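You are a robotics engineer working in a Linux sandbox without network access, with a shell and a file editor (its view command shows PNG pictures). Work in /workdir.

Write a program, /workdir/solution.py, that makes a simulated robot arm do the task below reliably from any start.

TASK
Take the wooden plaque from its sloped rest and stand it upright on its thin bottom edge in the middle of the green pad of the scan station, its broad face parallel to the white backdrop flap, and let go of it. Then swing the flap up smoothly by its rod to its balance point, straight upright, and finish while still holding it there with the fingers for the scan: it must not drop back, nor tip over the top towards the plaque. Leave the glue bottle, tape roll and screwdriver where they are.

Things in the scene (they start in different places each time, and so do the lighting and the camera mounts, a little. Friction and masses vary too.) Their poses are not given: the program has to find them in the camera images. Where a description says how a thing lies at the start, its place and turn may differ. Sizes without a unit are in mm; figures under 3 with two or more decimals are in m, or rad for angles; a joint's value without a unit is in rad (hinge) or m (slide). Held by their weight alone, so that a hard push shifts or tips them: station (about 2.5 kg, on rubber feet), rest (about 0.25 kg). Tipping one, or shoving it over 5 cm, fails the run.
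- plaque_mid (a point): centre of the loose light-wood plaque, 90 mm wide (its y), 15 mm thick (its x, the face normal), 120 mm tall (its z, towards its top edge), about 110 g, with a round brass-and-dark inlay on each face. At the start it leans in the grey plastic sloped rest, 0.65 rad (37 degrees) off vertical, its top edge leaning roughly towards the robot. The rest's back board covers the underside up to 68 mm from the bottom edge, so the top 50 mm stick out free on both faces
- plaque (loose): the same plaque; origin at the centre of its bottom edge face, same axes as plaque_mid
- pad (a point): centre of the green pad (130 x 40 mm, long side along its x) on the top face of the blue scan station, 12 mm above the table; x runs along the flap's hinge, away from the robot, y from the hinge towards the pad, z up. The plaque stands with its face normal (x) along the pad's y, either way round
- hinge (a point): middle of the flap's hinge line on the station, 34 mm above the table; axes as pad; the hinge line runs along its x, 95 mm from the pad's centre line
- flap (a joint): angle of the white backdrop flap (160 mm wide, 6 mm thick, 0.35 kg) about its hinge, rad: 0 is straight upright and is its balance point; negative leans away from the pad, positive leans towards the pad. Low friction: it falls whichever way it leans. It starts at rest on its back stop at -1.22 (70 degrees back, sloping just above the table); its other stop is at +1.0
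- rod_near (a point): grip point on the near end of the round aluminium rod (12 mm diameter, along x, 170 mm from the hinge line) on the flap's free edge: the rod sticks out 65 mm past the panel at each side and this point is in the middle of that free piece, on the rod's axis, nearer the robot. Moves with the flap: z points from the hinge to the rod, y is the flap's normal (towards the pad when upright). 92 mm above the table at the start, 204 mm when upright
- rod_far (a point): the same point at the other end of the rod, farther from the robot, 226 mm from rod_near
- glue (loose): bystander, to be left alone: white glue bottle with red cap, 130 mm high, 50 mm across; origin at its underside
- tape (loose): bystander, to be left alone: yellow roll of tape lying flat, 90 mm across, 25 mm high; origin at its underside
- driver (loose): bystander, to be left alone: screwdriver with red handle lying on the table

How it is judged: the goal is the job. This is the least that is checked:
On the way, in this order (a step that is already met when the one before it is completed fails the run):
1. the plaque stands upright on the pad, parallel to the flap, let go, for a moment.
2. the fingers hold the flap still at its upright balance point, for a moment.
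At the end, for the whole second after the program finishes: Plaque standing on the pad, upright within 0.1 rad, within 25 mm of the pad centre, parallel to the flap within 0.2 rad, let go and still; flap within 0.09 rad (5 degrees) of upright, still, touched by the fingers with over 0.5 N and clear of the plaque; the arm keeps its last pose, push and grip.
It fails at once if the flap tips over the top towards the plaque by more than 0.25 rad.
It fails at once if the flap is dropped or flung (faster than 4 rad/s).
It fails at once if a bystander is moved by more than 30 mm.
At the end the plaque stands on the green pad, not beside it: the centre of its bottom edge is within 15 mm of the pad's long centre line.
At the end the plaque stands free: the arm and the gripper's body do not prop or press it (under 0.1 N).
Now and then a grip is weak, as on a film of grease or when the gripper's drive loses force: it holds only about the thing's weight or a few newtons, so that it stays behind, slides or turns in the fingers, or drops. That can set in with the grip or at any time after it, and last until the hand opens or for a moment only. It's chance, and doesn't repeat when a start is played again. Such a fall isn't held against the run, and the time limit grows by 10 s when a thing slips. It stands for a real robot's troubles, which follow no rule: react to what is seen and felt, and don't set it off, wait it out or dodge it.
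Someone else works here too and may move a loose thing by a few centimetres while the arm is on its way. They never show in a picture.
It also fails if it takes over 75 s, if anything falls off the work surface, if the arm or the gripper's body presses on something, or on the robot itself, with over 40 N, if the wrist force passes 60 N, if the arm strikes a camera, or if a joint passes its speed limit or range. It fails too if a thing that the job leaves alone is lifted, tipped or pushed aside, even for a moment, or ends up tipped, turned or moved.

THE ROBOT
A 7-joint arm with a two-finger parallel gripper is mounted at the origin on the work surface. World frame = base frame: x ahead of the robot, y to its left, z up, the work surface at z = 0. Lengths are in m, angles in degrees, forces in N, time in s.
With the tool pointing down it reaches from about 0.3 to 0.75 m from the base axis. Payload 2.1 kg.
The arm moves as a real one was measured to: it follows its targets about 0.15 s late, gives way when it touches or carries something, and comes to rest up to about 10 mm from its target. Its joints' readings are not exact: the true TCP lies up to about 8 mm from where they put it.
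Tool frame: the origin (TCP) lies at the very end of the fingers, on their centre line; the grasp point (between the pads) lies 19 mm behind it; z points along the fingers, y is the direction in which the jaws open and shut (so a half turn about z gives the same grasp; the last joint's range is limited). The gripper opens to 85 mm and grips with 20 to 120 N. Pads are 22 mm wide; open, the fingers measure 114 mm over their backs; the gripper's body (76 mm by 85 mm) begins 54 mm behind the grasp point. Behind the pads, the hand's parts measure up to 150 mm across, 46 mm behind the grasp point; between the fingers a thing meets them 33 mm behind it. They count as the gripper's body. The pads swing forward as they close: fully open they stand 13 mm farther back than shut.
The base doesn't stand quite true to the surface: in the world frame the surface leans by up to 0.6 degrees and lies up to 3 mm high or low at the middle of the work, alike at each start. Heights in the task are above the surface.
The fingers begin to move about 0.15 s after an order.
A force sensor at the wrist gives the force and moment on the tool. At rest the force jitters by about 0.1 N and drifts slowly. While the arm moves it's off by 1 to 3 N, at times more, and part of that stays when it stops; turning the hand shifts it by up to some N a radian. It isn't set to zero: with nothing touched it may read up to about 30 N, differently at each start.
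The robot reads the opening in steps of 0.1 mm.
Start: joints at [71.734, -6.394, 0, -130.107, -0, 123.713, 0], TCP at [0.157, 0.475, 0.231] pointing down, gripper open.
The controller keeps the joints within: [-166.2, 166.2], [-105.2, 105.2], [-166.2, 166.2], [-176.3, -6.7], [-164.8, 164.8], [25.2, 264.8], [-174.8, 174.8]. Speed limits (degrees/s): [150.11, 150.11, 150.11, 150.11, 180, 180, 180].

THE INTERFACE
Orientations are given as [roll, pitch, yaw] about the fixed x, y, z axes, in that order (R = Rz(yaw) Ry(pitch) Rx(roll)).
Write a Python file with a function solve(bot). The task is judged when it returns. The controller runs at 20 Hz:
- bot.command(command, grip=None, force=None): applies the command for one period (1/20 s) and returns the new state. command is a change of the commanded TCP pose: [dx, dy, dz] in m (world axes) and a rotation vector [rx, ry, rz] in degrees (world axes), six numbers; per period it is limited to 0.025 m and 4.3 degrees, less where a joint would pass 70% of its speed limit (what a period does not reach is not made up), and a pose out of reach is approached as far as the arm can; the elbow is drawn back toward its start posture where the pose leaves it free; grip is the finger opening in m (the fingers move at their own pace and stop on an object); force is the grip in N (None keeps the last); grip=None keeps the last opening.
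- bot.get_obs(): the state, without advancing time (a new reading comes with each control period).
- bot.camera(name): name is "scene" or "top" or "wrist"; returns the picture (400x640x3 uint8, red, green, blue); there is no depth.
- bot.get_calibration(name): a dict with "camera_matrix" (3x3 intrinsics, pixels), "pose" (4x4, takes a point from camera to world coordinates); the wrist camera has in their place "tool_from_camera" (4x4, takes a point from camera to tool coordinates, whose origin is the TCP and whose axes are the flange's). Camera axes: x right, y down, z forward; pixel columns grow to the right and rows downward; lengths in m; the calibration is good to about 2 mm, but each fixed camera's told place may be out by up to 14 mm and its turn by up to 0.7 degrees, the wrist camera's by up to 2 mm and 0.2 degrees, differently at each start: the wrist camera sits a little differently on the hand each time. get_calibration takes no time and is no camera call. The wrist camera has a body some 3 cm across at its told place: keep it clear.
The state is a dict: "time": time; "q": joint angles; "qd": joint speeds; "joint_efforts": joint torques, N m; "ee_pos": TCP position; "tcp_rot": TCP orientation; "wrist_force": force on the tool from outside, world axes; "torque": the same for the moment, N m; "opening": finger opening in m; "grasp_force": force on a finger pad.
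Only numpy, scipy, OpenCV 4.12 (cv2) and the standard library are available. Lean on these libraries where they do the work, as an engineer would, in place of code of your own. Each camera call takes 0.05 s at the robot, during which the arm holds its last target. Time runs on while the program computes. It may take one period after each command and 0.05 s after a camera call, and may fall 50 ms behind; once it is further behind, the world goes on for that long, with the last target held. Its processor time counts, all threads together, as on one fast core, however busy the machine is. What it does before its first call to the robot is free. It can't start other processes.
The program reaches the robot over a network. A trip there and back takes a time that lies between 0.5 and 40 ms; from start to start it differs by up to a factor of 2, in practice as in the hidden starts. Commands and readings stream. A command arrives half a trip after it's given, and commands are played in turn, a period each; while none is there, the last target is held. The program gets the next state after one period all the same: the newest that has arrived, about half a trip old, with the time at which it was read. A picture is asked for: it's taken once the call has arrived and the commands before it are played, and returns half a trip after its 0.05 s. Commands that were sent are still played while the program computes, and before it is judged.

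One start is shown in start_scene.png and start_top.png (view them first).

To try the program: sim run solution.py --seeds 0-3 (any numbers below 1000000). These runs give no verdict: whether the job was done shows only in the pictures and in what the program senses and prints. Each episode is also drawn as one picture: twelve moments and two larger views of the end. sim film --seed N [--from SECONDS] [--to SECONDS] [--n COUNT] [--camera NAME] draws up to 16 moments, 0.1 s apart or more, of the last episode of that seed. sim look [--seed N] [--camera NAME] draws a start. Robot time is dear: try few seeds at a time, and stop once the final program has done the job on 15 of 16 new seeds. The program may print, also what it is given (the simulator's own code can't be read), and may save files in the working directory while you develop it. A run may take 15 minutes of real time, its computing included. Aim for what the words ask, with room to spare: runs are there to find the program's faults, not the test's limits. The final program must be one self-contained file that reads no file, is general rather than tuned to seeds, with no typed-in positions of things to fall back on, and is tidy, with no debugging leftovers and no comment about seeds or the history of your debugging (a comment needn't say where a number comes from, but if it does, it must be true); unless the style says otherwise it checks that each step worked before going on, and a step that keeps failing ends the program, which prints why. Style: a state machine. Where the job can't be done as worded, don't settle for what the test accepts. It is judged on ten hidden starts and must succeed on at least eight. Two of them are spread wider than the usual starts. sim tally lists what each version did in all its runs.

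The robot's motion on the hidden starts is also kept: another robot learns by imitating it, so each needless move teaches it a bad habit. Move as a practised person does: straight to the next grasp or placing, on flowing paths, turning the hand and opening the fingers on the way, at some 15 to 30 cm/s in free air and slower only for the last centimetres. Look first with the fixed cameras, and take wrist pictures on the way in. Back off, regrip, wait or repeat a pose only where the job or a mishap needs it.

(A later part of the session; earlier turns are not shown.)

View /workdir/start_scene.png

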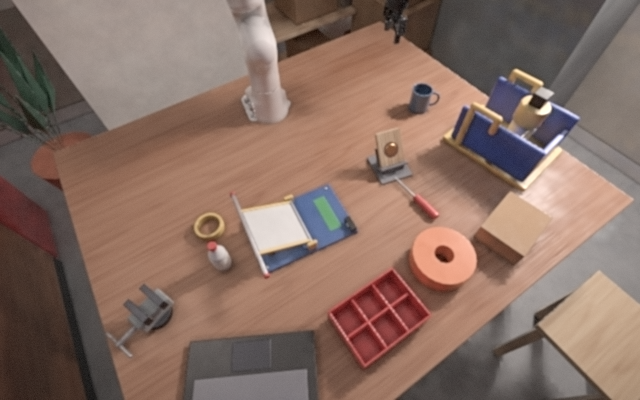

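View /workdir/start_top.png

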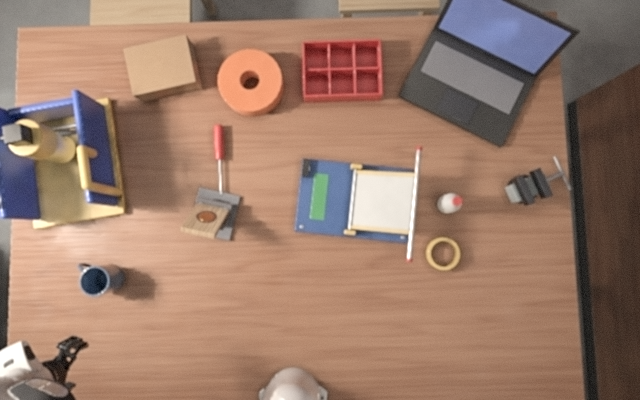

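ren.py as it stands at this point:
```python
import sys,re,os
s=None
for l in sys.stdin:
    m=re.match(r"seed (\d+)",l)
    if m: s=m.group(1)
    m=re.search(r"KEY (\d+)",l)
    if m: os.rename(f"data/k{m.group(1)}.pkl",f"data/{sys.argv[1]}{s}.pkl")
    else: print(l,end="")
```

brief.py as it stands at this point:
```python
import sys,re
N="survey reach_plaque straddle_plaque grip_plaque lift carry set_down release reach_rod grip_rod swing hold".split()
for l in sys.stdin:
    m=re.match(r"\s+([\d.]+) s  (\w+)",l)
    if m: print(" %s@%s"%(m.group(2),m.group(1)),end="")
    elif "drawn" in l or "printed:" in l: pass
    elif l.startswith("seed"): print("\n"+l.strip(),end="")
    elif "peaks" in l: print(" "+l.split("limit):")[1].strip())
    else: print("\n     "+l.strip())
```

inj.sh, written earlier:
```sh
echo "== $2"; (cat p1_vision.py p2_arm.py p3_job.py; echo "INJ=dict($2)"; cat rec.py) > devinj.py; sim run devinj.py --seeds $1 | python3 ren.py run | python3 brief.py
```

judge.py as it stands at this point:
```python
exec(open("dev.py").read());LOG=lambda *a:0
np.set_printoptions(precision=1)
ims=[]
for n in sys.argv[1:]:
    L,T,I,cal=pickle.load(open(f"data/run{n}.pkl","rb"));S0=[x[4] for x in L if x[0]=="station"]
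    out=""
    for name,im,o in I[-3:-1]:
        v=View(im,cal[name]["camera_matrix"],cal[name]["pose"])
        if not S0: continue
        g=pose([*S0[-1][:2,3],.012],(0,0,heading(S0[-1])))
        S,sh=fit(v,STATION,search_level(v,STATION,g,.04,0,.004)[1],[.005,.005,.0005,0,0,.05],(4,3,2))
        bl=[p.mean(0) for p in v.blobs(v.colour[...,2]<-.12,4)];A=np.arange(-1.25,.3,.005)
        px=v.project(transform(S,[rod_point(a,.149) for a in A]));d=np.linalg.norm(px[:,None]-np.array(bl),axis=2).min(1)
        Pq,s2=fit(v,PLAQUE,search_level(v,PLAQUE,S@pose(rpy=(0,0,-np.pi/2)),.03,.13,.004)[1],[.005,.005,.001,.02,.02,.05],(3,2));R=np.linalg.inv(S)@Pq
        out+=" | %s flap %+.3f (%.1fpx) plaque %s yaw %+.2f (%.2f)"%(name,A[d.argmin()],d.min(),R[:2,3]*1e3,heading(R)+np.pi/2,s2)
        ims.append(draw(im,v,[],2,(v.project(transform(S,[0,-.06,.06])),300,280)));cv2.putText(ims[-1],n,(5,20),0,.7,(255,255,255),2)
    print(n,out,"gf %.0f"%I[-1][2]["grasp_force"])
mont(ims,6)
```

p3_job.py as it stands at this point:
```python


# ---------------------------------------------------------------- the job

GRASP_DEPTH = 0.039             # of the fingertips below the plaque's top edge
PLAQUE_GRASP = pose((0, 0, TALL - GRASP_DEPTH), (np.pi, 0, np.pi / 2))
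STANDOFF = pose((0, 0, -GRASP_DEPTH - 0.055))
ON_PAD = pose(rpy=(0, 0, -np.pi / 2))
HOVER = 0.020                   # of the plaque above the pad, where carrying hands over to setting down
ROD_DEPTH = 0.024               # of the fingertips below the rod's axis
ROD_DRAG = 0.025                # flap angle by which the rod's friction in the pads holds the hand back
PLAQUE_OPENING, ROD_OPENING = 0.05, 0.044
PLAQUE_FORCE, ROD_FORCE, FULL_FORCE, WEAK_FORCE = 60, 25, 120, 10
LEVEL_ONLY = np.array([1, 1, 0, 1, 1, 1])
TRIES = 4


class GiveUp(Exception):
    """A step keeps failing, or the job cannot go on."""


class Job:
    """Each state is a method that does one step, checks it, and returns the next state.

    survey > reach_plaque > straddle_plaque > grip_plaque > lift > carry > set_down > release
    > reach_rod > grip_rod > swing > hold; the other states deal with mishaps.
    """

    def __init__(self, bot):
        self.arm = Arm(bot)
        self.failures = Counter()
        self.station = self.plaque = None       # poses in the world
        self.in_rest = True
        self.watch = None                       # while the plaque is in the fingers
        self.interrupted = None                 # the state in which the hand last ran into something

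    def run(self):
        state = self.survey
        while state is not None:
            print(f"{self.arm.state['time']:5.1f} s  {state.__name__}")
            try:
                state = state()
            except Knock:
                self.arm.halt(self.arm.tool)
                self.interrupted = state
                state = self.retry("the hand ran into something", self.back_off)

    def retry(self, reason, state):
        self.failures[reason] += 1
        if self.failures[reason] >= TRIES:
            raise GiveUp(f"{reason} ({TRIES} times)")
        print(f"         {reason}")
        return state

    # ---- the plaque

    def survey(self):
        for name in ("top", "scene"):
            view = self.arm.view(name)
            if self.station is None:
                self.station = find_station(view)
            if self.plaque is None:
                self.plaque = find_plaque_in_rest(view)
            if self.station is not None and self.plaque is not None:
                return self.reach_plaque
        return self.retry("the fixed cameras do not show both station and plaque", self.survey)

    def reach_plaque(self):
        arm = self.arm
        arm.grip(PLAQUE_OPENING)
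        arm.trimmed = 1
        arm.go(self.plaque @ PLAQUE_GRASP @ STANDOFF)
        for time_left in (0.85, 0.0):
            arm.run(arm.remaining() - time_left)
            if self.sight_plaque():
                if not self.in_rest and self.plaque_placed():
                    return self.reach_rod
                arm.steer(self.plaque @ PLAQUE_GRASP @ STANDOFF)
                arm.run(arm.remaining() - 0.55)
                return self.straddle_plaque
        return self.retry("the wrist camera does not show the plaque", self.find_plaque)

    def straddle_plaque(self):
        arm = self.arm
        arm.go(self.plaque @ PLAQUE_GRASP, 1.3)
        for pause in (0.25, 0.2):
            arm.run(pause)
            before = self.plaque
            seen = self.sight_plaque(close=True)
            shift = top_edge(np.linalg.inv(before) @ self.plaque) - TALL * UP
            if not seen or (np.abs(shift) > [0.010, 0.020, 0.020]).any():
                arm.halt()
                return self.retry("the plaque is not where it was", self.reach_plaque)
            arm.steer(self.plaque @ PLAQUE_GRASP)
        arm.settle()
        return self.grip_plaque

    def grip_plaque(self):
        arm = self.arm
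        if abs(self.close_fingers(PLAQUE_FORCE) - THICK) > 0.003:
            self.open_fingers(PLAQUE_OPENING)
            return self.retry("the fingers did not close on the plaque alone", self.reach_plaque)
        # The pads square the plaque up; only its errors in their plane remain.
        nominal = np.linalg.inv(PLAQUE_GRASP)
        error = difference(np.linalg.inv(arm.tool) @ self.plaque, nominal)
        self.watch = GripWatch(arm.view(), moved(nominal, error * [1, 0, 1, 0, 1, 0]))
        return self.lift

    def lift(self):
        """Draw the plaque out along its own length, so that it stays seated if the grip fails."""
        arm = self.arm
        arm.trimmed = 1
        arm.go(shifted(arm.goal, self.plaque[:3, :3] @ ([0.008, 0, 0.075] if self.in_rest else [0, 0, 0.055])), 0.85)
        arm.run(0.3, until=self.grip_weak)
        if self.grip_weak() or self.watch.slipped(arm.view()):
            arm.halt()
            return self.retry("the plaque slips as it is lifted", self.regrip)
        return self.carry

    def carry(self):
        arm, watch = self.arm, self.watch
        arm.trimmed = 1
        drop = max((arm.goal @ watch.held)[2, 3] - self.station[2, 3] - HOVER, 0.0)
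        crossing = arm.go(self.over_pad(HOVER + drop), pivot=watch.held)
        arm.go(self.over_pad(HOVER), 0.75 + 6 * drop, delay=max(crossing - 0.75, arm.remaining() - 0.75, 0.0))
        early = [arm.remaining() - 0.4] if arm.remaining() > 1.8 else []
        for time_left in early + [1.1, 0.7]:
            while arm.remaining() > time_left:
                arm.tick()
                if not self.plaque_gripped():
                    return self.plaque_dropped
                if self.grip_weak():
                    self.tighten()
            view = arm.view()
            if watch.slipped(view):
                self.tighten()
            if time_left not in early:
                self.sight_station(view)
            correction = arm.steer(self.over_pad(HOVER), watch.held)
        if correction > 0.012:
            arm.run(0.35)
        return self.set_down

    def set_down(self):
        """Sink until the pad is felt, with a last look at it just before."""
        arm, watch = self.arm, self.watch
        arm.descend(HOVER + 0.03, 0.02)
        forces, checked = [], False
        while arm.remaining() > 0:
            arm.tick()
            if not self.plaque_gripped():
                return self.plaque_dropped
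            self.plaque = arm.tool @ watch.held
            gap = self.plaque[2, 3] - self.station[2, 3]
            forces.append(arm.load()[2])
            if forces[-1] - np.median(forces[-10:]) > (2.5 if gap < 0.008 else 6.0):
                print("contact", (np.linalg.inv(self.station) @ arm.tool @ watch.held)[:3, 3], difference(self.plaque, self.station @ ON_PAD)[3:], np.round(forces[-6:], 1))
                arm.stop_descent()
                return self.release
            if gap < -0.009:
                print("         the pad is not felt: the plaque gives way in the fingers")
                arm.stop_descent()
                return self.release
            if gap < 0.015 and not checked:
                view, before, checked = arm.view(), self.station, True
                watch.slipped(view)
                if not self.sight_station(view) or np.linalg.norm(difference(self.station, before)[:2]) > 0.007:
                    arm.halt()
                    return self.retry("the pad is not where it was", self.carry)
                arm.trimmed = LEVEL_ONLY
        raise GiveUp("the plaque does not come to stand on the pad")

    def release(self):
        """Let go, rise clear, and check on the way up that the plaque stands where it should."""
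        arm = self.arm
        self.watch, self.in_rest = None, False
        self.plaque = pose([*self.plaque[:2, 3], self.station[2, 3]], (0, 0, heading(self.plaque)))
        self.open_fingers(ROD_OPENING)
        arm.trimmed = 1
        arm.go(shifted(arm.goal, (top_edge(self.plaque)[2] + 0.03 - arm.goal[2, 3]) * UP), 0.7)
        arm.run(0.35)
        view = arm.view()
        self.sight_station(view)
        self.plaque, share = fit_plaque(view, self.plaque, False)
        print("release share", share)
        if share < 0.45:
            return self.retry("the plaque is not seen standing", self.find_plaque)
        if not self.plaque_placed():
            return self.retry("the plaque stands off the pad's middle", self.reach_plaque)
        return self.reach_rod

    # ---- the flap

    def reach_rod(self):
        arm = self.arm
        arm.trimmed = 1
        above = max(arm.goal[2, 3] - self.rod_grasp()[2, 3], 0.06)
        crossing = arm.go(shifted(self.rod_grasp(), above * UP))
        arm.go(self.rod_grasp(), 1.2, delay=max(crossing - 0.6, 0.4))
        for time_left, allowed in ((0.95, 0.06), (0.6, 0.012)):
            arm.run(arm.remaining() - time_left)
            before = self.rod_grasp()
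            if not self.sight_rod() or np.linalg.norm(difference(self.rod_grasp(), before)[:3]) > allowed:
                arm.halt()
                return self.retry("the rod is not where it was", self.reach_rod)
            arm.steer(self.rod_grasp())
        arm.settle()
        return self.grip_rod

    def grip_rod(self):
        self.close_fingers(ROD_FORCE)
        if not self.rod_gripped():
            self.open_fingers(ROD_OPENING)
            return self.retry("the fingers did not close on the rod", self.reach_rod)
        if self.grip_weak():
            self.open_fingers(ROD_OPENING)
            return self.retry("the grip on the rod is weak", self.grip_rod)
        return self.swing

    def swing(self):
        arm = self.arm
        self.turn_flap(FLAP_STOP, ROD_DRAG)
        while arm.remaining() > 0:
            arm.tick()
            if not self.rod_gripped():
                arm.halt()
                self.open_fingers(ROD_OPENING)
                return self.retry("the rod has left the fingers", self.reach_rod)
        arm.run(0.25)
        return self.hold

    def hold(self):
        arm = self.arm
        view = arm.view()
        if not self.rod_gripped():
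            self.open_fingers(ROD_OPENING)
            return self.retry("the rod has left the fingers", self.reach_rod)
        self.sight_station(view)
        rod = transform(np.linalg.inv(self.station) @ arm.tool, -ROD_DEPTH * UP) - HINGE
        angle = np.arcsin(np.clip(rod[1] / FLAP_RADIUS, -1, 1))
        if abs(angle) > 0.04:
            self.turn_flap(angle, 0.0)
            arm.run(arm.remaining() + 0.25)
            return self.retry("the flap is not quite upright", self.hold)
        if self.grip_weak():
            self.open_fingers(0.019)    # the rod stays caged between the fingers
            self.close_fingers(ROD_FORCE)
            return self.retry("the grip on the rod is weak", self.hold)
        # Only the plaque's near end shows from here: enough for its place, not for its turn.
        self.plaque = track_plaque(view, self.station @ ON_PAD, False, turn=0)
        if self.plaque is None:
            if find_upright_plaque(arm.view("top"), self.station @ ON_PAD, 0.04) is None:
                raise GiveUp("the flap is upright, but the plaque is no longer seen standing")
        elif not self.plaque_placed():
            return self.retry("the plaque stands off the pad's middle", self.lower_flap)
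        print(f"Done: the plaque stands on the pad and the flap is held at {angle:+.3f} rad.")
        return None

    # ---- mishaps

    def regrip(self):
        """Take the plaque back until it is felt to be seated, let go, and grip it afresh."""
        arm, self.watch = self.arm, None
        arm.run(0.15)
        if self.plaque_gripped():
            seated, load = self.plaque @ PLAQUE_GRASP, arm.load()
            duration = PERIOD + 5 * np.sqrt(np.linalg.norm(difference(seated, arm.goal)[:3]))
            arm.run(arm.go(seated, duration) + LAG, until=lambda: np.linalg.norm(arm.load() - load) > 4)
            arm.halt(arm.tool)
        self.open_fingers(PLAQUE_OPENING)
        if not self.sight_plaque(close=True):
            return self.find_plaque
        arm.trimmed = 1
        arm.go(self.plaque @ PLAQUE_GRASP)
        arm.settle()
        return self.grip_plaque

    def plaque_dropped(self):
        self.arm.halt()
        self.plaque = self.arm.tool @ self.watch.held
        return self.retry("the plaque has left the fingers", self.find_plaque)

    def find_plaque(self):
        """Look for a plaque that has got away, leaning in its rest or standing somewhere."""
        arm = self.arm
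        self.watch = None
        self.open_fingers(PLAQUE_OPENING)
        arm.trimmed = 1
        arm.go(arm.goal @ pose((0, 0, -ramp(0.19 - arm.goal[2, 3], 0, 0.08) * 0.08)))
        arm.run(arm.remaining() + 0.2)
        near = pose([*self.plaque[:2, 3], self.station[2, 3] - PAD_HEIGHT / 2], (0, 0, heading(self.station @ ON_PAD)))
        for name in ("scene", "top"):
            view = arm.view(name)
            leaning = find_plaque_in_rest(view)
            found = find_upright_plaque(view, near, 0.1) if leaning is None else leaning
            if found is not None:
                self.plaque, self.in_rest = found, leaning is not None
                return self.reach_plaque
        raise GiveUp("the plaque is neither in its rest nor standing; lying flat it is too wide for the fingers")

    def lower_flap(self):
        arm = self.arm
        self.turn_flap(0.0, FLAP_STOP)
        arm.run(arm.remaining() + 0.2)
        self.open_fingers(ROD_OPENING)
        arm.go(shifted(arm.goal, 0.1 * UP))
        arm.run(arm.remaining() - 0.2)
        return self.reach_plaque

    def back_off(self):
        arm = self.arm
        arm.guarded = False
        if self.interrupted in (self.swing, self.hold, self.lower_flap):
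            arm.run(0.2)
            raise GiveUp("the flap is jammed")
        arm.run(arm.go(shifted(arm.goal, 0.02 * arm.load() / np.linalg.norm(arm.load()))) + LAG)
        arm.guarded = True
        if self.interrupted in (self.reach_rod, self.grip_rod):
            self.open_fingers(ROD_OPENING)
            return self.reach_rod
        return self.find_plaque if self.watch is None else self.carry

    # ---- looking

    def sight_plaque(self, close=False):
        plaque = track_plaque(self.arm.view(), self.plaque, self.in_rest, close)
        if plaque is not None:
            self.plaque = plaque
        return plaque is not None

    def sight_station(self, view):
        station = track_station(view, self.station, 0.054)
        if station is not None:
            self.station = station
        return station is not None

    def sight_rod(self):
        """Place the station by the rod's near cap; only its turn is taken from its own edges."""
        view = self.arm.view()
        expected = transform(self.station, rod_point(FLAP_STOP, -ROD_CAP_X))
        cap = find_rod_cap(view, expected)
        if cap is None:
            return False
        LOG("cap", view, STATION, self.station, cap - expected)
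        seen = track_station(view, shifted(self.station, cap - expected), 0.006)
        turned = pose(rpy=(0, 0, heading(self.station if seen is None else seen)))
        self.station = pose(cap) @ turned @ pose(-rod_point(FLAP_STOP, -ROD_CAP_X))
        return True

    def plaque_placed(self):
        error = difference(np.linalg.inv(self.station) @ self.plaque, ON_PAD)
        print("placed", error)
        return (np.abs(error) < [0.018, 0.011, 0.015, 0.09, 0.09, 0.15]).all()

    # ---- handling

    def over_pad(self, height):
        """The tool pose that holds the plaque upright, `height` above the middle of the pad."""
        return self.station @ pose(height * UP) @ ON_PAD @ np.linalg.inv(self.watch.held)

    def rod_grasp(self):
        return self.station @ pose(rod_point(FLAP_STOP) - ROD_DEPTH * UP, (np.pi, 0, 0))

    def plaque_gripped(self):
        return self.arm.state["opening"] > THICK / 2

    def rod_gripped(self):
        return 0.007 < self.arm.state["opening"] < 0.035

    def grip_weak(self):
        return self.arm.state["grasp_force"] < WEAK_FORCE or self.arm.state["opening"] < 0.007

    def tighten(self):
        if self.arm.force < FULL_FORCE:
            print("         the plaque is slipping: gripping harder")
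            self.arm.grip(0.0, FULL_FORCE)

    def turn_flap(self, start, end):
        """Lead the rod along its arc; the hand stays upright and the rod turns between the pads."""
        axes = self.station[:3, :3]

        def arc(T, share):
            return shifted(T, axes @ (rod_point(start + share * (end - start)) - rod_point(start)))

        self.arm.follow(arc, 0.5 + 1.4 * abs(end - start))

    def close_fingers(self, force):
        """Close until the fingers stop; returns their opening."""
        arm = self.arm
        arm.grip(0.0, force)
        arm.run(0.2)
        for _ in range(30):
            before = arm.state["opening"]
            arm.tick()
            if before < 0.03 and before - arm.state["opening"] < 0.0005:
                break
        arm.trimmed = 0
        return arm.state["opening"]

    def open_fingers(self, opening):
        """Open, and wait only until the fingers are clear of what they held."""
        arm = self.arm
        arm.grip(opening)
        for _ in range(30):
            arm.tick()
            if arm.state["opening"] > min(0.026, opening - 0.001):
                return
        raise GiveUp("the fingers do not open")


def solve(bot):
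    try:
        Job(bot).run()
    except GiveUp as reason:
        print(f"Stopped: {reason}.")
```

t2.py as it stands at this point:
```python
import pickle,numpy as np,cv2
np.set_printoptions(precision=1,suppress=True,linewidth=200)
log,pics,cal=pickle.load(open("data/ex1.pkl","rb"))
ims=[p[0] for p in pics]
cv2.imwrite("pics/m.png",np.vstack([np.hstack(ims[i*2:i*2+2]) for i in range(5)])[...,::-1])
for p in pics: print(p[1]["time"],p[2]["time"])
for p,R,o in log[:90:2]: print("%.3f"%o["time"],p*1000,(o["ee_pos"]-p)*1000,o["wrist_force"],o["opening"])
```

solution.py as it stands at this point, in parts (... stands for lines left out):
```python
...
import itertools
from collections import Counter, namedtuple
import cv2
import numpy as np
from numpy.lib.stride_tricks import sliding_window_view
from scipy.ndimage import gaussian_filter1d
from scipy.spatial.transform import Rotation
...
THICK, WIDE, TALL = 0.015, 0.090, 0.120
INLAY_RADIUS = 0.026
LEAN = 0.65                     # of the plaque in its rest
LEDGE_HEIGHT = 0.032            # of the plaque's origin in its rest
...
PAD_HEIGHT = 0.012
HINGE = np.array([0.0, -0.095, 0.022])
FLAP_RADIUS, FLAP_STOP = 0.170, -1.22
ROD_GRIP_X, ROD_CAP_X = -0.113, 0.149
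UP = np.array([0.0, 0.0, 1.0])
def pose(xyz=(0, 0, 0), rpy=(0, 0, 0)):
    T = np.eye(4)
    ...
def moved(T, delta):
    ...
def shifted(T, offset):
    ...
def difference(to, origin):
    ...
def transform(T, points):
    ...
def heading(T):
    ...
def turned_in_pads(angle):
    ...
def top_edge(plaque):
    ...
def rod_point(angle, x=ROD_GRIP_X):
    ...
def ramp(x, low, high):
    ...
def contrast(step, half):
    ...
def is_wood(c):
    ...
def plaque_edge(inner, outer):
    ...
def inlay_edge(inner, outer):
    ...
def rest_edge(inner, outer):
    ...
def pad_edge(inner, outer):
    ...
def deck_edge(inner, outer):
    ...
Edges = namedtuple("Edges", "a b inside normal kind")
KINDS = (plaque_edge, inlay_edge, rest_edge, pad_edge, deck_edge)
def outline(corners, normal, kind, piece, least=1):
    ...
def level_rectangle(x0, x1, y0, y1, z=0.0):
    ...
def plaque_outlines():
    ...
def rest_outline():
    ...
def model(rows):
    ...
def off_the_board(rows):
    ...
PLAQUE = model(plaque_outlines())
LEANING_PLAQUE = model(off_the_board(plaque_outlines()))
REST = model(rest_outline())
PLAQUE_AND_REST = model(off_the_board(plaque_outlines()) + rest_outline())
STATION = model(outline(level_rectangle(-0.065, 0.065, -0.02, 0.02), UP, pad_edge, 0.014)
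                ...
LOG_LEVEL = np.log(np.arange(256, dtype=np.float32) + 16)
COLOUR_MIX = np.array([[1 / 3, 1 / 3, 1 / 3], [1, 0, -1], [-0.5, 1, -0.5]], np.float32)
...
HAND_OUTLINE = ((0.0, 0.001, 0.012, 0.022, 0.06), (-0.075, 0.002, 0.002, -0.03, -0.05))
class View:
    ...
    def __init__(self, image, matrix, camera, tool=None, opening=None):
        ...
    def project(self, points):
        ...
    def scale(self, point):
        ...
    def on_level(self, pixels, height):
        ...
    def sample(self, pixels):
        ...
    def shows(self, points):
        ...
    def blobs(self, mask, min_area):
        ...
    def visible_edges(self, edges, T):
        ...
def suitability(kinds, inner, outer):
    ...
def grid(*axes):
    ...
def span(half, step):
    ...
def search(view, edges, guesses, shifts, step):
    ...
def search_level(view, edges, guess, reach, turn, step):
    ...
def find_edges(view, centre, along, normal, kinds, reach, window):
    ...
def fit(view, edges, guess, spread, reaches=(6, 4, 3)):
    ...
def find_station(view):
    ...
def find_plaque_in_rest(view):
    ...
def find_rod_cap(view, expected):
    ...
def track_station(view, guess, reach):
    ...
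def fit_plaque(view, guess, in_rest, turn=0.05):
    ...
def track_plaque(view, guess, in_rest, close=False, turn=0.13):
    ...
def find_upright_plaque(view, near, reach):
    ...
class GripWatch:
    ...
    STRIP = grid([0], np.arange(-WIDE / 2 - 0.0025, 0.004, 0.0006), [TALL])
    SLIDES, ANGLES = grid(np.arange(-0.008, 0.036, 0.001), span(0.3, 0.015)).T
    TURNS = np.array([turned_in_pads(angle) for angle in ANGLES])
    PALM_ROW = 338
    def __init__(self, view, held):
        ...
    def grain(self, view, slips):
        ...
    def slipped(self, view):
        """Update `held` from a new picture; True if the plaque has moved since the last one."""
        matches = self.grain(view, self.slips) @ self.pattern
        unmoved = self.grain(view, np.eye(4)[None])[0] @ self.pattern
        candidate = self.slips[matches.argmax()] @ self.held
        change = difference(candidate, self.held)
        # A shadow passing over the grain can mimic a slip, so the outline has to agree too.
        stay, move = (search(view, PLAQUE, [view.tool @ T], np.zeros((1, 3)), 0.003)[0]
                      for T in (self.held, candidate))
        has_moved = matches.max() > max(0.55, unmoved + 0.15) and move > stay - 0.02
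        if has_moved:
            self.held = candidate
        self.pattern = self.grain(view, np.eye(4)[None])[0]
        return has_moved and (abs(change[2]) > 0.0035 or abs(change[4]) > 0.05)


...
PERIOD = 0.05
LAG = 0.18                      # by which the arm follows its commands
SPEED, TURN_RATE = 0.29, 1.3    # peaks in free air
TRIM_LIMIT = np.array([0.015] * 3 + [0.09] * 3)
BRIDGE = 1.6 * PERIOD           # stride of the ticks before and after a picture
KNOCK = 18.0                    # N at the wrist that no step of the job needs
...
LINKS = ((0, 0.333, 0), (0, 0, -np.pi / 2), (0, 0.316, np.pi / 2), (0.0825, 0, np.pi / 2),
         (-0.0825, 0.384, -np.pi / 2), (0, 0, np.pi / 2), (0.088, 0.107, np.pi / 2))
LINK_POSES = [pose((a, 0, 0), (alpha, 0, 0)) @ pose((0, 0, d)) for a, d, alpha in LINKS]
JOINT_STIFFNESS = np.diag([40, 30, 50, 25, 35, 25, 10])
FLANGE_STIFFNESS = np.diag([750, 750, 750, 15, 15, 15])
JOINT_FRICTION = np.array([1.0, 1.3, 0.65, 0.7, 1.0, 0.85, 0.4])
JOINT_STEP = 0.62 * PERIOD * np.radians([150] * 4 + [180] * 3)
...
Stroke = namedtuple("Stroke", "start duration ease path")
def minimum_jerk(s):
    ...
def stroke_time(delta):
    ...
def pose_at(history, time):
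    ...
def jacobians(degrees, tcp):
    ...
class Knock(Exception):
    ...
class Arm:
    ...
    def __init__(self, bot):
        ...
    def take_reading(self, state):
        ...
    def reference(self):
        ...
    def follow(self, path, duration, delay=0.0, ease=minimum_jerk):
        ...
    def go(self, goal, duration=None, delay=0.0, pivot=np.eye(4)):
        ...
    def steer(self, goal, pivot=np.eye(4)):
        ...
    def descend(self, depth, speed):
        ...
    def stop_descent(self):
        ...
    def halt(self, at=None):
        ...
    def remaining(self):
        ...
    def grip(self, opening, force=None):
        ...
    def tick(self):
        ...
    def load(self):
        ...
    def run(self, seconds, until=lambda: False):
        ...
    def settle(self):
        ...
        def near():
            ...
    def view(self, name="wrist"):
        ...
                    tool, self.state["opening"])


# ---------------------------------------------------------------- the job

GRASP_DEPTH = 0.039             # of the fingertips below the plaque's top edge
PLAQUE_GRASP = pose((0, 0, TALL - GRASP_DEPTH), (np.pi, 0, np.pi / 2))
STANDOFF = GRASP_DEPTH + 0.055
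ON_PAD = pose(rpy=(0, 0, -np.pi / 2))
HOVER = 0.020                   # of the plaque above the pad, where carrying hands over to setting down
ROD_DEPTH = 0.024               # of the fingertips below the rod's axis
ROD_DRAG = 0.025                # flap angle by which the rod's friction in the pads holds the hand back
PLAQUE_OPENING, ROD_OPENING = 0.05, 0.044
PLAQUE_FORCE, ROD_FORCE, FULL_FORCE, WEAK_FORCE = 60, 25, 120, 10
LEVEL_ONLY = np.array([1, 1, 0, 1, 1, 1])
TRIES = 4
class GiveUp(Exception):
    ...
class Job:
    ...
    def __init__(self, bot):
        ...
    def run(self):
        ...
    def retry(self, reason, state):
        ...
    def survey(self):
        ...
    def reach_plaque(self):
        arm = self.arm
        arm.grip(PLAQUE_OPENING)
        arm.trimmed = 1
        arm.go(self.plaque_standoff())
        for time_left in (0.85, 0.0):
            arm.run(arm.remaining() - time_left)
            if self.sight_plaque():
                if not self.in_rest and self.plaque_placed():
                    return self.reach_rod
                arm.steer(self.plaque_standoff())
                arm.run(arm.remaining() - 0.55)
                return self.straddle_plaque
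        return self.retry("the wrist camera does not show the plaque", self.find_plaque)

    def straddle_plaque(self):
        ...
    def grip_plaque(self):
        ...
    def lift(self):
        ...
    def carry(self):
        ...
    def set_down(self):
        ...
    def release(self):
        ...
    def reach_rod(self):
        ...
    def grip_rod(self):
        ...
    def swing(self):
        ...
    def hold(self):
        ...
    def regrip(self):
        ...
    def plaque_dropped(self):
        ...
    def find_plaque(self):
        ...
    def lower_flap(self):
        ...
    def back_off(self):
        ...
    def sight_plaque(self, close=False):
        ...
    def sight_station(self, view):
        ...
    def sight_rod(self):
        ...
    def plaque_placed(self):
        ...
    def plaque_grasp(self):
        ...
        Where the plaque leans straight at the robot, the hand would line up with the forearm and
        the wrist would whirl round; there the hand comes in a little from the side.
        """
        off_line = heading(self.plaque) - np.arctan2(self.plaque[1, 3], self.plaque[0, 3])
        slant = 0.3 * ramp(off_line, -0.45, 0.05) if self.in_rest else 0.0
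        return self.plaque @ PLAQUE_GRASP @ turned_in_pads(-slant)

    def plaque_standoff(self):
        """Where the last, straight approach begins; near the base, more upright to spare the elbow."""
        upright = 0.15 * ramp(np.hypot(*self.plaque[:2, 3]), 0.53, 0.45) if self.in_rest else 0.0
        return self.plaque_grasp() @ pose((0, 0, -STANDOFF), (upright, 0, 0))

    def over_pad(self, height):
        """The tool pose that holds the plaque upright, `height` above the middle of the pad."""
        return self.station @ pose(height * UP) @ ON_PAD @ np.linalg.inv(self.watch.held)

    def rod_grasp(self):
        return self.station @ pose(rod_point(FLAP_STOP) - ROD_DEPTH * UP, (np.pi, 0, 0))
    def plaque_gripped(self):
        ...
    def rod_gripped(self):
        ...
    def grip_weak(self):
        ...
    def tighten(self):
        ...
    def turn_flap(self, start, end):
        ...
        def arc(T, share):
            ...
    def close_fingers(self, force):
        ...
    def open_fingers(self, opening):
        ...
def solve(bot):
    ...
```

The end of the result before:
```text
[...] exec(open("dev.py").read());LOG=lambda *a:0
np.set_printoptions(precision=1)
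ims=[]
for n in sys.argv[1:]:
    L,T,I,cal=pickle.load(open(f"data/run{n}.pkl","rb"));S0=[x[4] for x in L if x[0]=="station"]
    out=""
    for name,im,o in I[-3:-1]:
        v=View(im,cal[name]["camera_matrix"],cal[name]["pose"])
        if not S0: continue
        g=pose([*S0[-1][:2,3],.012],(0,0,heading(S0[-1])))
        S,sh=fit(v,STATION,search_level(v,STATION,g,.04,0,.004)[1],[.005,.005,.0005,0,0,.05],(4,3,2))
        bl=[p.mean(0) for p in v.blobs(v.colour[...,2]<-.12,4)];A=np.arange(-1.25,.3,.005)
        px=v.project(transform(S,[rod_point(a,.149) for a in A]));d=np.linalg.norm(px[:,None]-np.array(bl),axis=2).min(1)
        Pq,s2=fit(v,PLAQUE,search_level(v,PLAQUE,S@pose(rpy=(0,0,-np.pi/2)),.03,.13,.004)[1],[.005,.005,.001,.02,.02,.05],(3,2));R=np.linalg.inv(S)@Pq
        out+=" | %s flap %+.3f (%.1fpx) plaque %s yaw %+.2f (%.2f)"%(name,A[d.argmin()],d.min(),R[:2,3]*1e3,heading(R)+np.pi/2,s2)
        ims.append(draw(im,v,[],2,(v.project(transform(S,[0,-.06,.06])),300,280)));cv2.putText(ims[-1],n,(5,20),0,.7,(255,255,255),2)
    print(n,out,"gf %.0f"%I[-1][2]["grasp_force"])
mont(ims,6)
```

```bash
cd /workdir && python3 - <<'E'
import pickle,numpy as np
for n in (5,21,11,26,7,18):
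    L,T,I,cal=pickle.load(open(f"data/run{n}.pkl","rb"));Q=np.array([o["q"] for *_,o in T]);k=Q[:,3].argmin();print(n,Q[k].round(),T[k][3]["time"])
E
python3 - <<'E'
s=open('/workdir/solution.py').read()
i=s.index("    def plaque_standoff");j=s.index("    def over_pad")
s=s[:i]+s[j:]
s=s.replace("self.plaque_standoff()","self.plaque_grasp() @ STANDOFF").replace("STANDOFF = GRASP_DEPTH + 0.055","STANDOFF = pose((0, 0, -GRASP_DEPTH - 0.055))")
open('/workdir/solution.py','w').write(s)
E
cat > go.sh <<'E'
cat solution.py rec.py > devrun.py; sim run devrun.py --seeds $1 | python3 ren.py run
E
sed -i 's/cat p1_vision.py p2_arm.py p3_job.py;/cat solution.py;/' inj.sh
cat >> rec.py <<'E'
_ts=track_station
def track_station(view,guess,reach):
    T=_ts(view,guess,reach)
    if T is not None: _L.append(("station",len(_I)-1,None,None,T,(),_I[-1][2]["time"]))
    return T
E
sh go.sh 28 | python3 brief.py; sh go.sh 20 | python3 brief.py; python3 judge.py 28 20
```

```text
5 [  49.  -16.   -0. -157.  -60.  141.   24.] 1.9083
21 [  39.  -22.    1. -162.  -63.  149.   20.] 4.5917
11 [  44.  -20.   -1. -160.  -60.  146.   16.] 1.9667
26 [  39.  -24.   -2. -163.  -62.  149.   12.] 2.275
7 [  36.  -27.   -1. -168.  -70.  166.    1.] 1.8417
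18 [  34.  -25.   -4. -166.  -71.  163.    3.] 2.025

seed 28: ran (15.97 s) {'wrist_N': 7.21, 'joint_speed': 0.46}
 survey@0.0 reach_plaque@0.1 straddle_plaque@1.7 grip_plaque@3.0 lift@3.6 carry@4.0
     the plaque is slipping: gripping harder
 set_down@7.0 release@8.3 reach_rod@9.1 grip_rod@11.4 swing@11.9 hold@14.4
     Done: the plaque stands on the pad and the flap is held at +0.007 rad.

     1 run

seed 20: ran (15.49 s, 0.13 s of it while the program computed) {'wrist_N': 8.98, 'joint_speed': 0.47}; upsets: ['station was moved 26 mm at 5.7 s']
 survey@0.0 reach_plaque@0.1 straddle_plaque@1.8 grip_plaque@3.1 lift@3.6 carry@4.1 set_down@6.8 release@7.9 reach_rod@8.6 grip_rod@11.0 swing@11.4 hold@13.9
     Done: the plaque stands on the pad and the flap is held at +0.004 rad.

     1 run
28  | top flap -0.010 (1.4px) plaque [-7.  -2.5] yaw +0.02 (0.82) | scene flap -0.015 (2.1px) plaque [-2.1  0.2] yaw -0.05 (0.78) gf 25
20  | top flap -0.005 (2.1px) plaque [ 0.1 -0.2] yaw +0.02 (0.72) | scene flap -0.055 (1.8px) plaque [-0.1 -0.5] yaw -0.02 (0.74) gf 26
```

```bash
cd /workdir && python3 - <<'E'
import pickle,numpy as np
np.set_printoptions(suppress=True,precision=1,linewidth=200)
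for n in (28,20):
    L,T,I,cal=pickle.load(open(f"data/run{n}.pkl","rb"));Q=np.array([o["q"] for *_,o in T]);k=Q[:,3].argmin();print(n,Q[k].round(),T[k][3]["time"],Q.min(0))
    print([(round(o["time"],2),f,round(o["grasp_force"])) for c,g,f,o in T if 3.2<o["time"]<8][::3])
import cv2
L,T,I,cal=pickle.load(open(f"data/run28.pkl","rb"))
ims=[cv2.putText(im[...,::-1].copy(),"%.2f"%o["time"],(5,20),0,.7,(0,0,255),2) for n,im,o in I if n=="wrist"][:12]
cv2.imwrite("pics/m.png",np.vstack([np.hstack(ims[i:i+3]) for i in range(0,12,3)]))
E
```

View /workdir/pics/m.png

```text
28 [  37.  -22.   -4. -164.  -76.  159.   -0.] 1.975 [ -20.1  -22.6  -12.4 -163.8 -113.5  105.7  -15.2]
[(3.22, 60, 0), (3.37, 60, 0), (3.52, 60, 58), (3.73, 60, 58), (3.88, 60, 58), (4.1, 60, 58), (4.25, 60, 58), (4.4, 60, 58), (4.62, 60, 58), (4.78, 60, 58), (4.92, 60, 58), (5.08, 60, 58), (5.22, 60, 58), (5.38, 60, 58), (5.53, 60, 58), (5.67, 60, 58), (5.83, 60, 58), (5.97, 60, 58), (6.12, 60, 58), (6.28, 60, 58), (6.42, 60, 58), (6.64, 120, 117), (6.79, 120, 117), (6.94, 120, 117), (7.16, 120, 117), (7.31, 120, 117), (7.46, 120, 117), (7.67, 120, 117), (7.83, 120, 117), (7.97, 120, 117)]
20 [  41.  -21.   -3. -163.  -71.  158.   -1.] 2.0 [ -20.5  -24.6  -20.7 -162.5 -112.3  121.4  -33.8]
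[(3.23, 60, 0), (3.38, 60, 0), (3.53, 60, 59), (3.75, 60, 59), (3.9, 60, 59), (4.12, 60, 59), (4.27, 60, 59), (4.42, 60, 59), (4.62, 60, 59), (4.78, 60, 59), (4.92, 60, 59), (5.08, 60, 59), (5.22, 60, 59), (5.38, 60, 59), (5.53, 60, 59), (5.67, 60, 59), (5.83, 60, 59), (5.97, 60, 59), (6.12, 60, 59), (6.28, 60, 59), (6.48, 60, 59), (6.63, 60, 59), (6.85, 60, 59), (7.0, 60, 59), (7.15, 60, 59), (7.3, 60, 59), (7.52, 60, 59), (7.67, 60, 59), (7.82, 60, 59), (7.97, 60, 60)]
```

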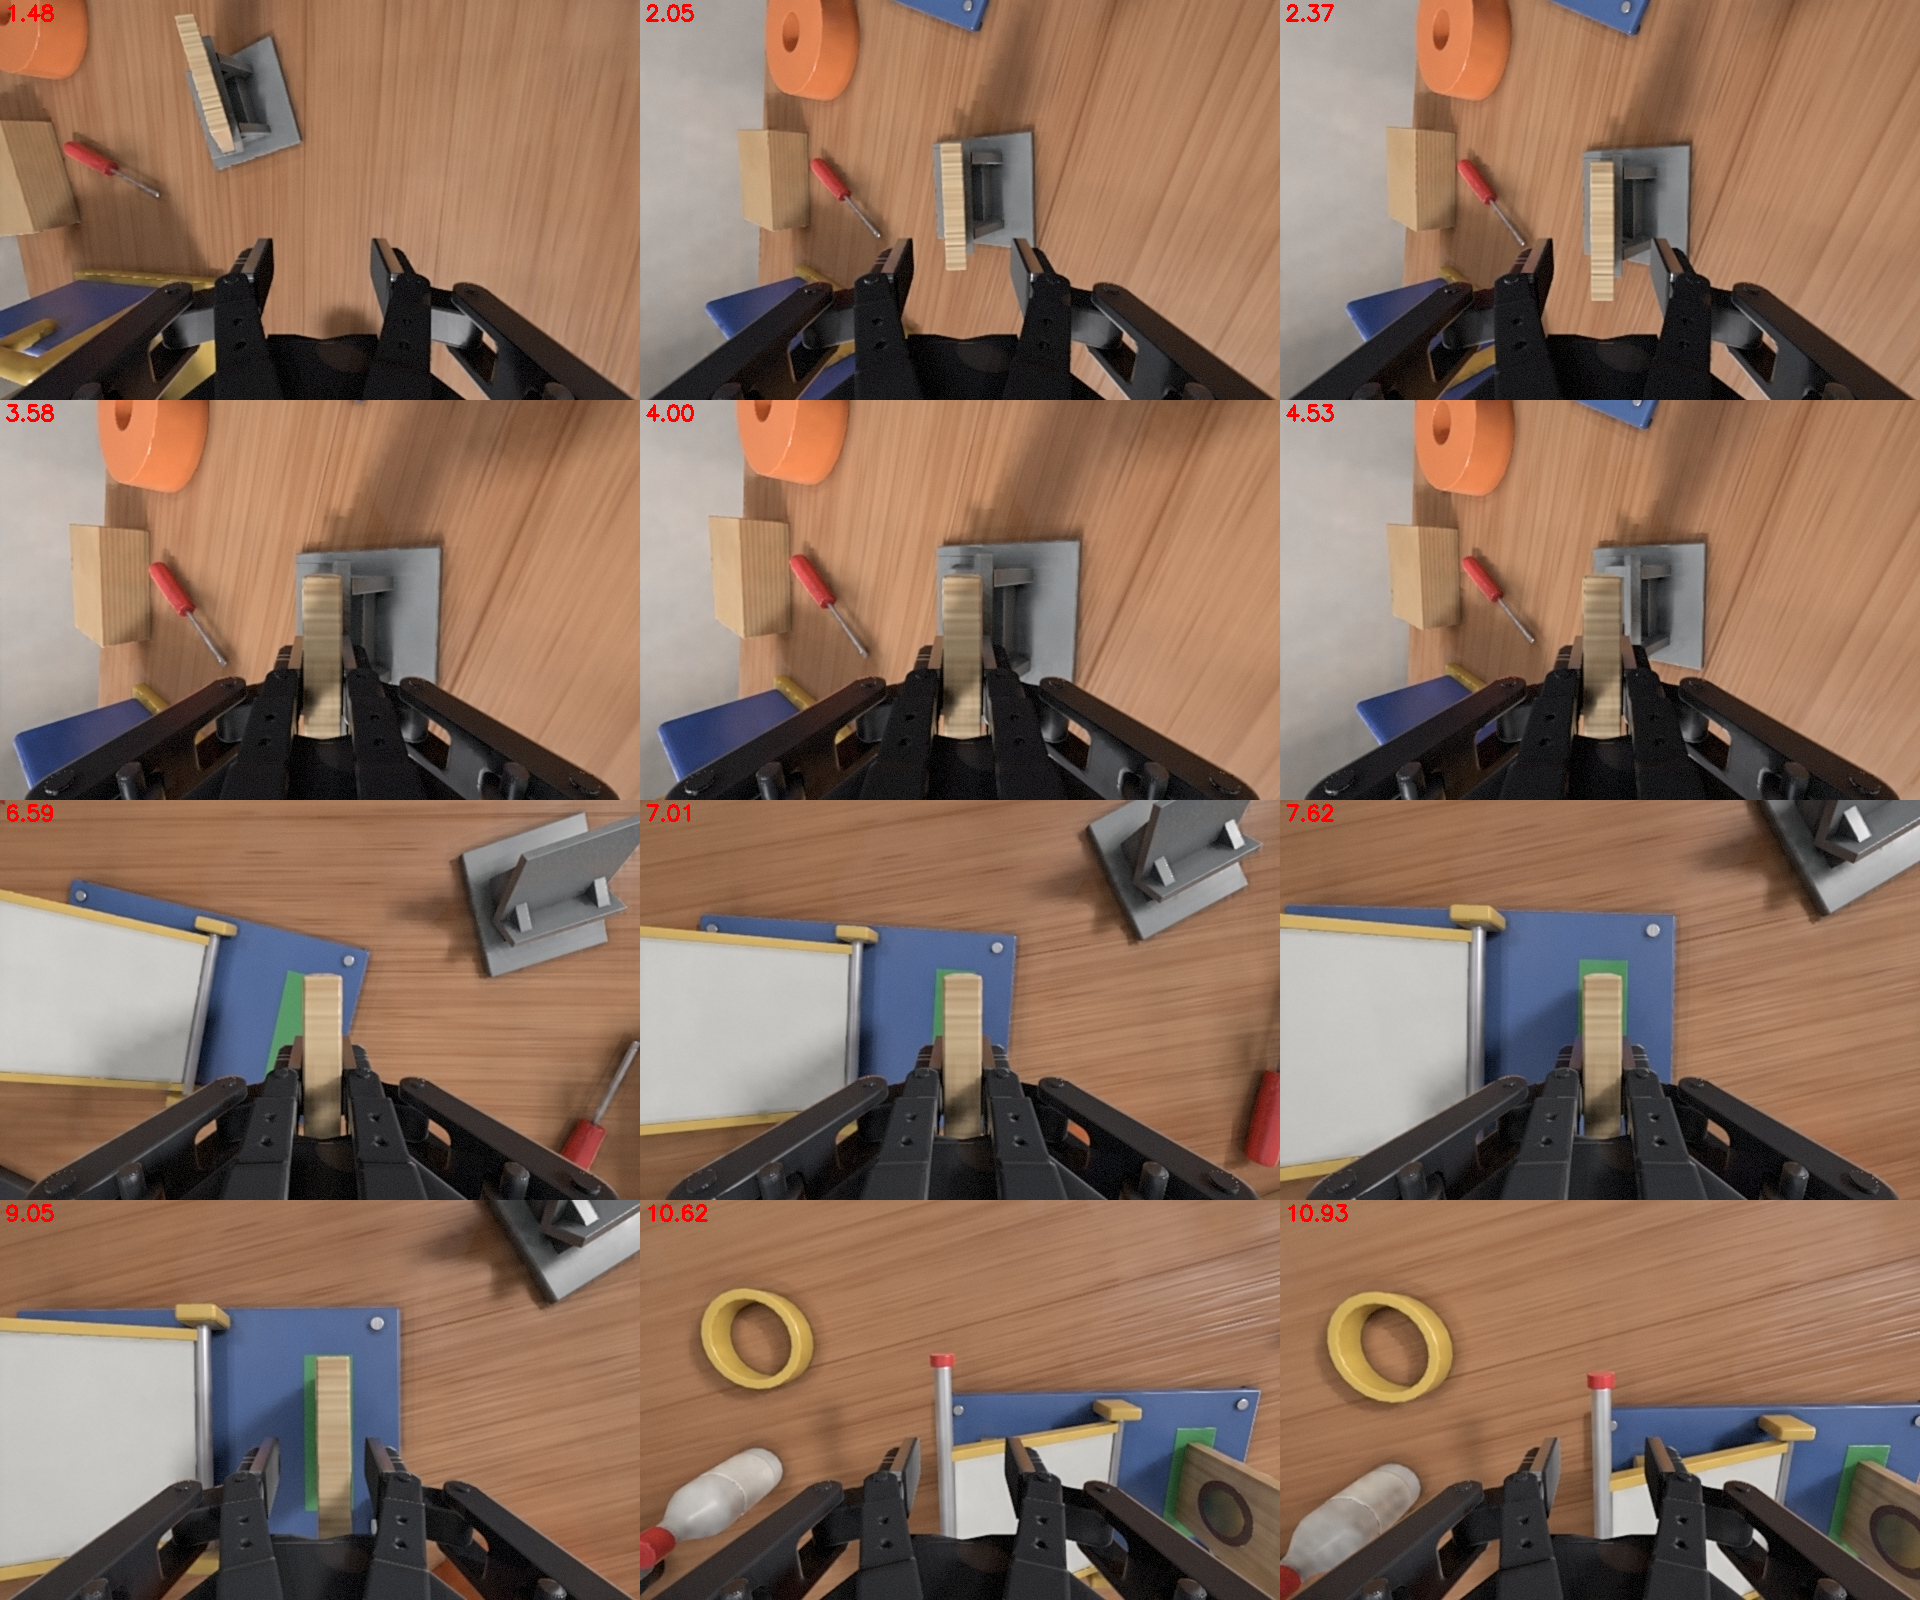

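```bash
cd /workdir && cat > t17.py <<'E'
import pickle,sys
exec(open('solution.py').read())
np.set_printoptions(suppress=True,precision=3,linewidth=200)
import matplotlib;matplotlib.use("Agg");import matplotlib.pyplot as plt
E
python3 t17.py 2>&1 | tail -1
cat > t17.py <<'E'
import pickle,sys
src=open('solution.py').read().replace("        if has_moved:\n","        print('   unm %.2f best %.2f'%(unmoved,matches.max()),change[[0,2,4]],'stay %.3f move %.3f'%(stay,move),has_moved)\n        if has_moved:\n")
exec(src)
np.set_printoptions(suppress=True,precision=3,linewidth=200)
for n in sys.argv[1:]:
    L,T,I,cal=pickle.load(open(f"data/run{n}.pkl","rb"));c=cal["wrist"]
    W=[(im,o) for nm,im,o in I if nm=="wrist" and .013<o["opening"]<.017 and o["time"]<9]
    V=[View(im,c["camera_matrix"],c["tool_from_camera"],np.eye(4),o["opening"]) for im,o in W]
    best=max((fit(V[0],PLAQUE,np.linalg.inv(PLAQUE_GRASP@turned_in_pads(-a)),[.002,.001,.002,0,.01,0]) for a in (.18,.15)),key=lambda x:x[1])
    held=np.linalg.inv(PLAQUE_GRASP@turned_in_pads(-.18 if n=="28" else -.156))
    print(n);w=GripWatch(V[0],held)
    for v in V[1:]: w.slipped(v)
    cv2.imwrite(f"pics/g{n}.png",cv2.resize(np.hstack([im[160:345,290:355,::-1] for im,o in W]),None,fx=4,fy=4,interpolation=cv2.INTER_CUBIC))
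E
python3 t17.py 28 20
```

View /workdir/pics/g28.png

```text
ModuleNotFoundError: No module named 'matplotlib'
28
   unm 0.91 best 0.91 [0. 0. 0.] stay 0.801 move 0.801 False
   unm 0.94 best 0.94 [0. 0. 0.] stay 0.786 move 0.786 False
   unm -0.15 best 0.84 [ 0.006 -0.001  0.06 ] stay 0.883 move 0.839 False
   unm 0.50 best 0.50 [0. 0. 0.] stay 0.873 move 0.873 False
   unm 0.88 best 0.91 [ 0.001 -0.001  0.015] stay 0.878 move 0.880 False
20
   unm 1.00 best 1.00 [0. 0. 0.] stay 0.735 move 0.735 False
   unm 0.86 best 0.86 [0. 0. 0.] stay 0.699 move 0.699 False
   unm 0.73 best 0.85 [0.    0.002 0.   ] stay 0.767 move 0.775 False
   unm 0.69 best 0.74 [0.    0.001 0.   ] stay 0.775 move 0.776 False
   unm 0.91 best 0.91 [0. 0. 0.] stay 0.789 move 0.789 False
```

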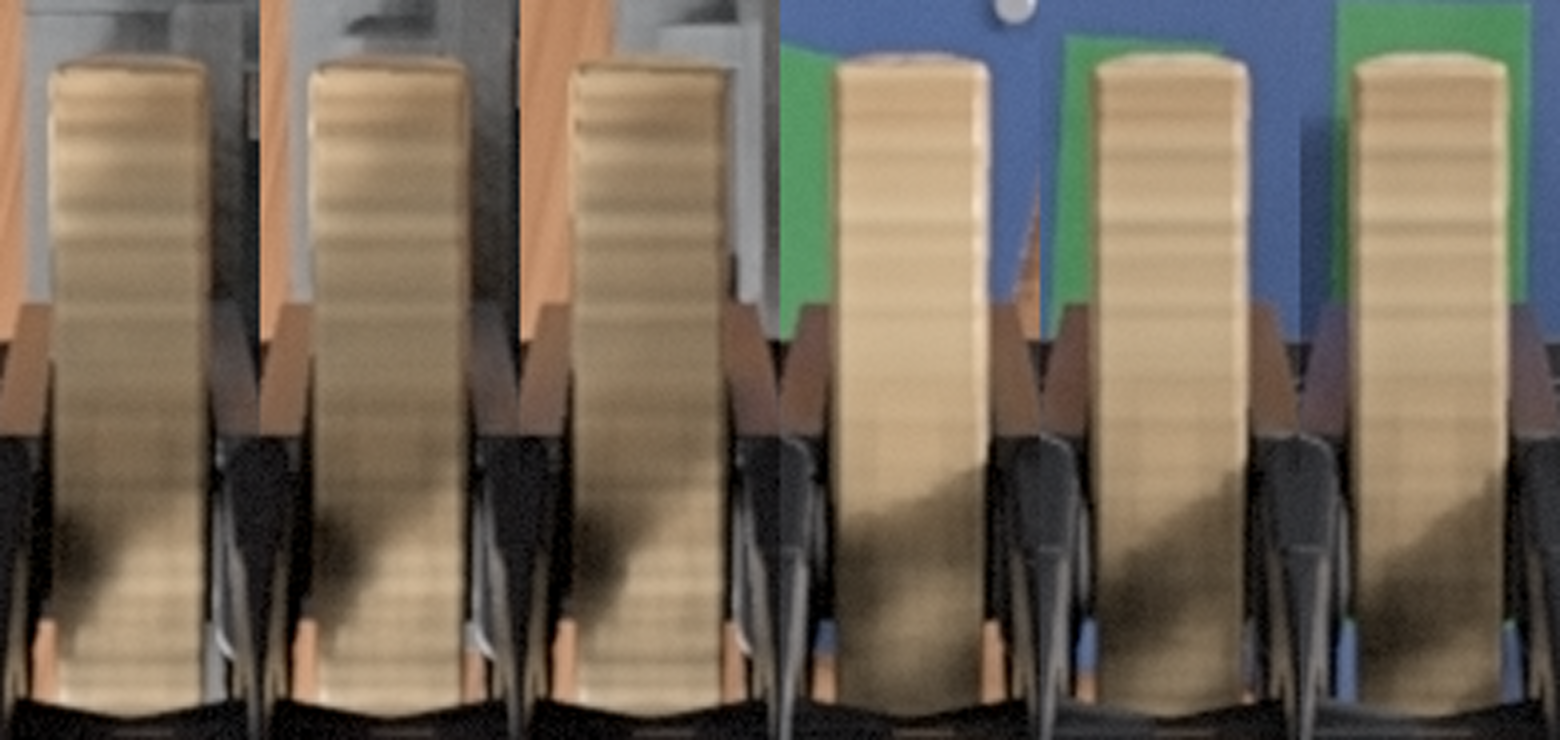

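```bash
cd /workdir && python3 - <<'E'
import pickle,numpy as np,glob
np.set_printoptions(suppress=True,precision=3,linewidth=200)
for n in range(32):
    try: L,T,I,cal=pickle.load(open(f"data/run{n}.pkl","rb"))
    except Exception: continue
    for x in L:
        if x[0]=="held" and len(x[5])==5:
            u,b,c,s,m=x[5]
            if b>max(.55,u+.15): print(n,"t%.1f u %.2f b %.2f"%(x[6],u,b),c,"stay %.3f move %.3f d %+.3f"%(s,m,m-s))
E
sed -i 's/held=np.linalg.inv(PLAQUE_GRASP@turned_in_pads(-.18 if n=="28" else -.156))/held=np.linalg.inv(PLAQUE_GRASP@turned_in_pads(-{"28":.18,"20":.156}.get(n,0)));held=fit(V[0],PLAQUE,held,[.002,.001,.001,0,.01,0])[0]/; /best=max/d' t17.py; python3 t17.py `seq 4 31` 2>&1| awk '/^[0-9]/{n=$1;next} $4>0.55 && $4>$2+0.15 {print n,$0}'
```

```text
24 t3.4 u -0.15 b 0.88 [0.01  0.075] stay 0.629 move 0.748 d +0.119
25 t4.8 u 0.36 b 0.95 [0.002 0.   ] stay 0.564 move 0.565 d +0.001
25 t6.5 u 0.31 b 0.87 [0.01  0.015] stay 0.341 move 0.507 d +0.166
26 t7.0 u -0.12 b 0.73 [-0.003 -0.255] stay 0.215 move 0.214 d -0.001
27 t5.8 u 0.45 b 0.76 [-0.    0.03] stay 0.708 move 0.729 d +0.020
29 t3.9 u -0.36 b 0.68 [0.004 0.015] stay 0.697 move 0.719 d +0.022
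29 t8.7 u 0.52 b 0.73 [-0.002  0.06 ] stay 0.396 move 0.635 d +0.239
8    unm 0.48 best 0.65 [ 0.003 -0.001  0.03 ] stay 0.835 move 0.851 True
17    unm 0.27 best 0.74 [ 0.003 -0.     0.03 ] stay 0.605 move 0.784 True
19    unm 0.57 best 0.78 [ 0.004 -0.001  0.045] stay 0.830 move 0.828 True
21    unm 0.39 best 0.66 [ 0.003 -0.     0.03 ] stay 0.557 move 0.704 True
22    unm 0.07 best 0.70 [0.003 0.001 0.03 ] stay 0.583 move 0.715 True
23    unm 0.35 best 0.68 [ 0.006 -0.001  0.06 ] stay 0.844 move 0.804 False
24    unm -0.18 best 0.88 [0.008 0.01  0.075] stay 0.607 move 0.748 True
24    unm 0.23 best 0.80 [-0.01  -0.008 -0.09 ] stay 0.632 move 0.689 True
25    unm 0.39 best 0.96 [-0.     0.002  0.   ] stay 0.507 move 0.510 True
25    unm 0.30 best 0.88 [-0.     0.011  0.   ] stay 0.383 move 0.429 True
27    unm 0.43 best 0.72 [0.002 0.001 0.015] stay 0.827 move 0.827 True
28    unm -0.12 best 0.85 [ 0.006 -0.001  0.06 ] stay 0.888 move 0.804 False
29    unm -0.40 best 0.67 [-0.     0.005  0.   ] stay 0.687 move 0.714 True
29    unm -0.46 best 0.68 [-0.002 -0.004 -0.015] stay 0.696 move 0.648 False
29    unm 0.51 best 0.74 [ 0.008 -0.002  0.075] stay 0.405 move 0.603 True
30    unm -0.47 best 0.92 [-0.005 -0.002 -0.045] stay 0.721 move 0.634 False
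```

```bash
cd /workdir && python3 - <<'E'
s=open('solution.py').read()
a=s.index("        # A shadow passing over");b=s.index("        if has_moved:")
s=s[:a]+'''        # Changing light can mimic a slip, a small one most easily, so the outline has to agree too.
        stay, move = (search(view, PLAQUE, [view.tool @ T], np.zeros((1, 3)), 0.003)[0]
                      for T in (self.held, candidate))
        margin = 0.02 if abs(change[2]) < 0.003 and abs(change[4]) < 0.08 else -0.02
        has_moved = matches.max() > max(0.55, unmoved + 0.15) and move > stay + margin
'''+s[b:]
open('solution.py','w').write(s)
E
sh go.sh 100-103 | python3 brief.py; python3 judge.py 100 101 102 103
```

```text

seed 100: ran (15.72 s, 0.07 s of it while the program computed) {'wrist_N': 5.92, 'joint_speed': 0.41}
 survey@0.0 reach_plaque@0.1 straddle_plaque@2.1 grip_plaque@3.5 lift@4.1 carry@4.5 set_down@6.7 release@8.0 reach_rod@8.8 grip_rod@11.2 swing@11.7 hold@14.2
     Done: the plaque stands on the pad and the flap is held at +0.008 rad.

seed 101: ran (15.07 s, 0.08 s of it while the program computed) {'wrist_N': 5.52, 'joint_speed': 0.44}
 survey@0.0 reach_plaque@0.1 straddle_plaque@1.6 grip_plaque@2.9 lift@3.5 carry@3.9 set_down@6.1 release@7.4 reach_rod@8.2 grip_rod@10.5 swing@11.0 hold@13.5
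     Done: the plaque stands on the pad and the flap is held at +0.006 rad.

seed 102: ran (15.62 s, 0.11 s of it while the program computed) {'wrist_N': 7.43, 'joint_speed': 0.4}; upsets: ['station was moved 26 mm at 6.0 s']
 survey@0.0 reach_plaque@0.1 straddle_plaque@1.8 grip_plaque@3.2 lift@3.7 carry@4.1
     the plaque is slipping: gripping harder
 set_down@6.6 release@8.0 reach_rod@8.7 grip_rod@11.1 swing@11.6 hold@14.1
     Done: the plaque stands on the pad and the flap is held at +0.004 rad.

seed 103: ran (15.31 s, 0.07 s of it while the program computed) {'wrist_N': 6.45, 'joint_speed': 0.39}; upsets: ['station was moved 18 mm at 5.8 s']
 survey@0.0 reach_plaque@0.1 straddle_plaque@1.8 grip_plaque@3.1 lift@3.7 carry@4.1 set_down@6.3 release@7.6 reach_rod@8.3 grip_rod@10.7 swing@11.2 hold@13.7
     Stopped: the flap is upright, but the plaque is no longer seen standing.

     4 run
100  | top flap -0.000 (1.4px) plaque [4.  0.8] yaw +0.04 (0.83) | scene flap -0.005 (0.6px) plaque [3.3 1.2] yaw -0.01 (0.58) gf 25
101  | top flap -0.000 (1.0px) plaque [-2.8  2. ] yaw +0.04 (1.00) | scene flap -0.000 (0.8px) plaque [-2.1  0.4] yaw -0.01 (0.89) gf 25
102  | top flap -0.020 (0.6px) plaque [-1.9 -1.6] yaw -0.00 (1.00) | scene flap -0.035 (0.4px) plaque [-2.9  3.1] yaw -0.11 (0.90) gf 25
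103  | top flap -0.040 (1.0px) plaque [-1.8  1. ] yaw +0.04 (0.96) | scene flap +0.010 (0.2px) plaque [-3.2 -0.4] yaw +0.03 (0.74) gf 25
```

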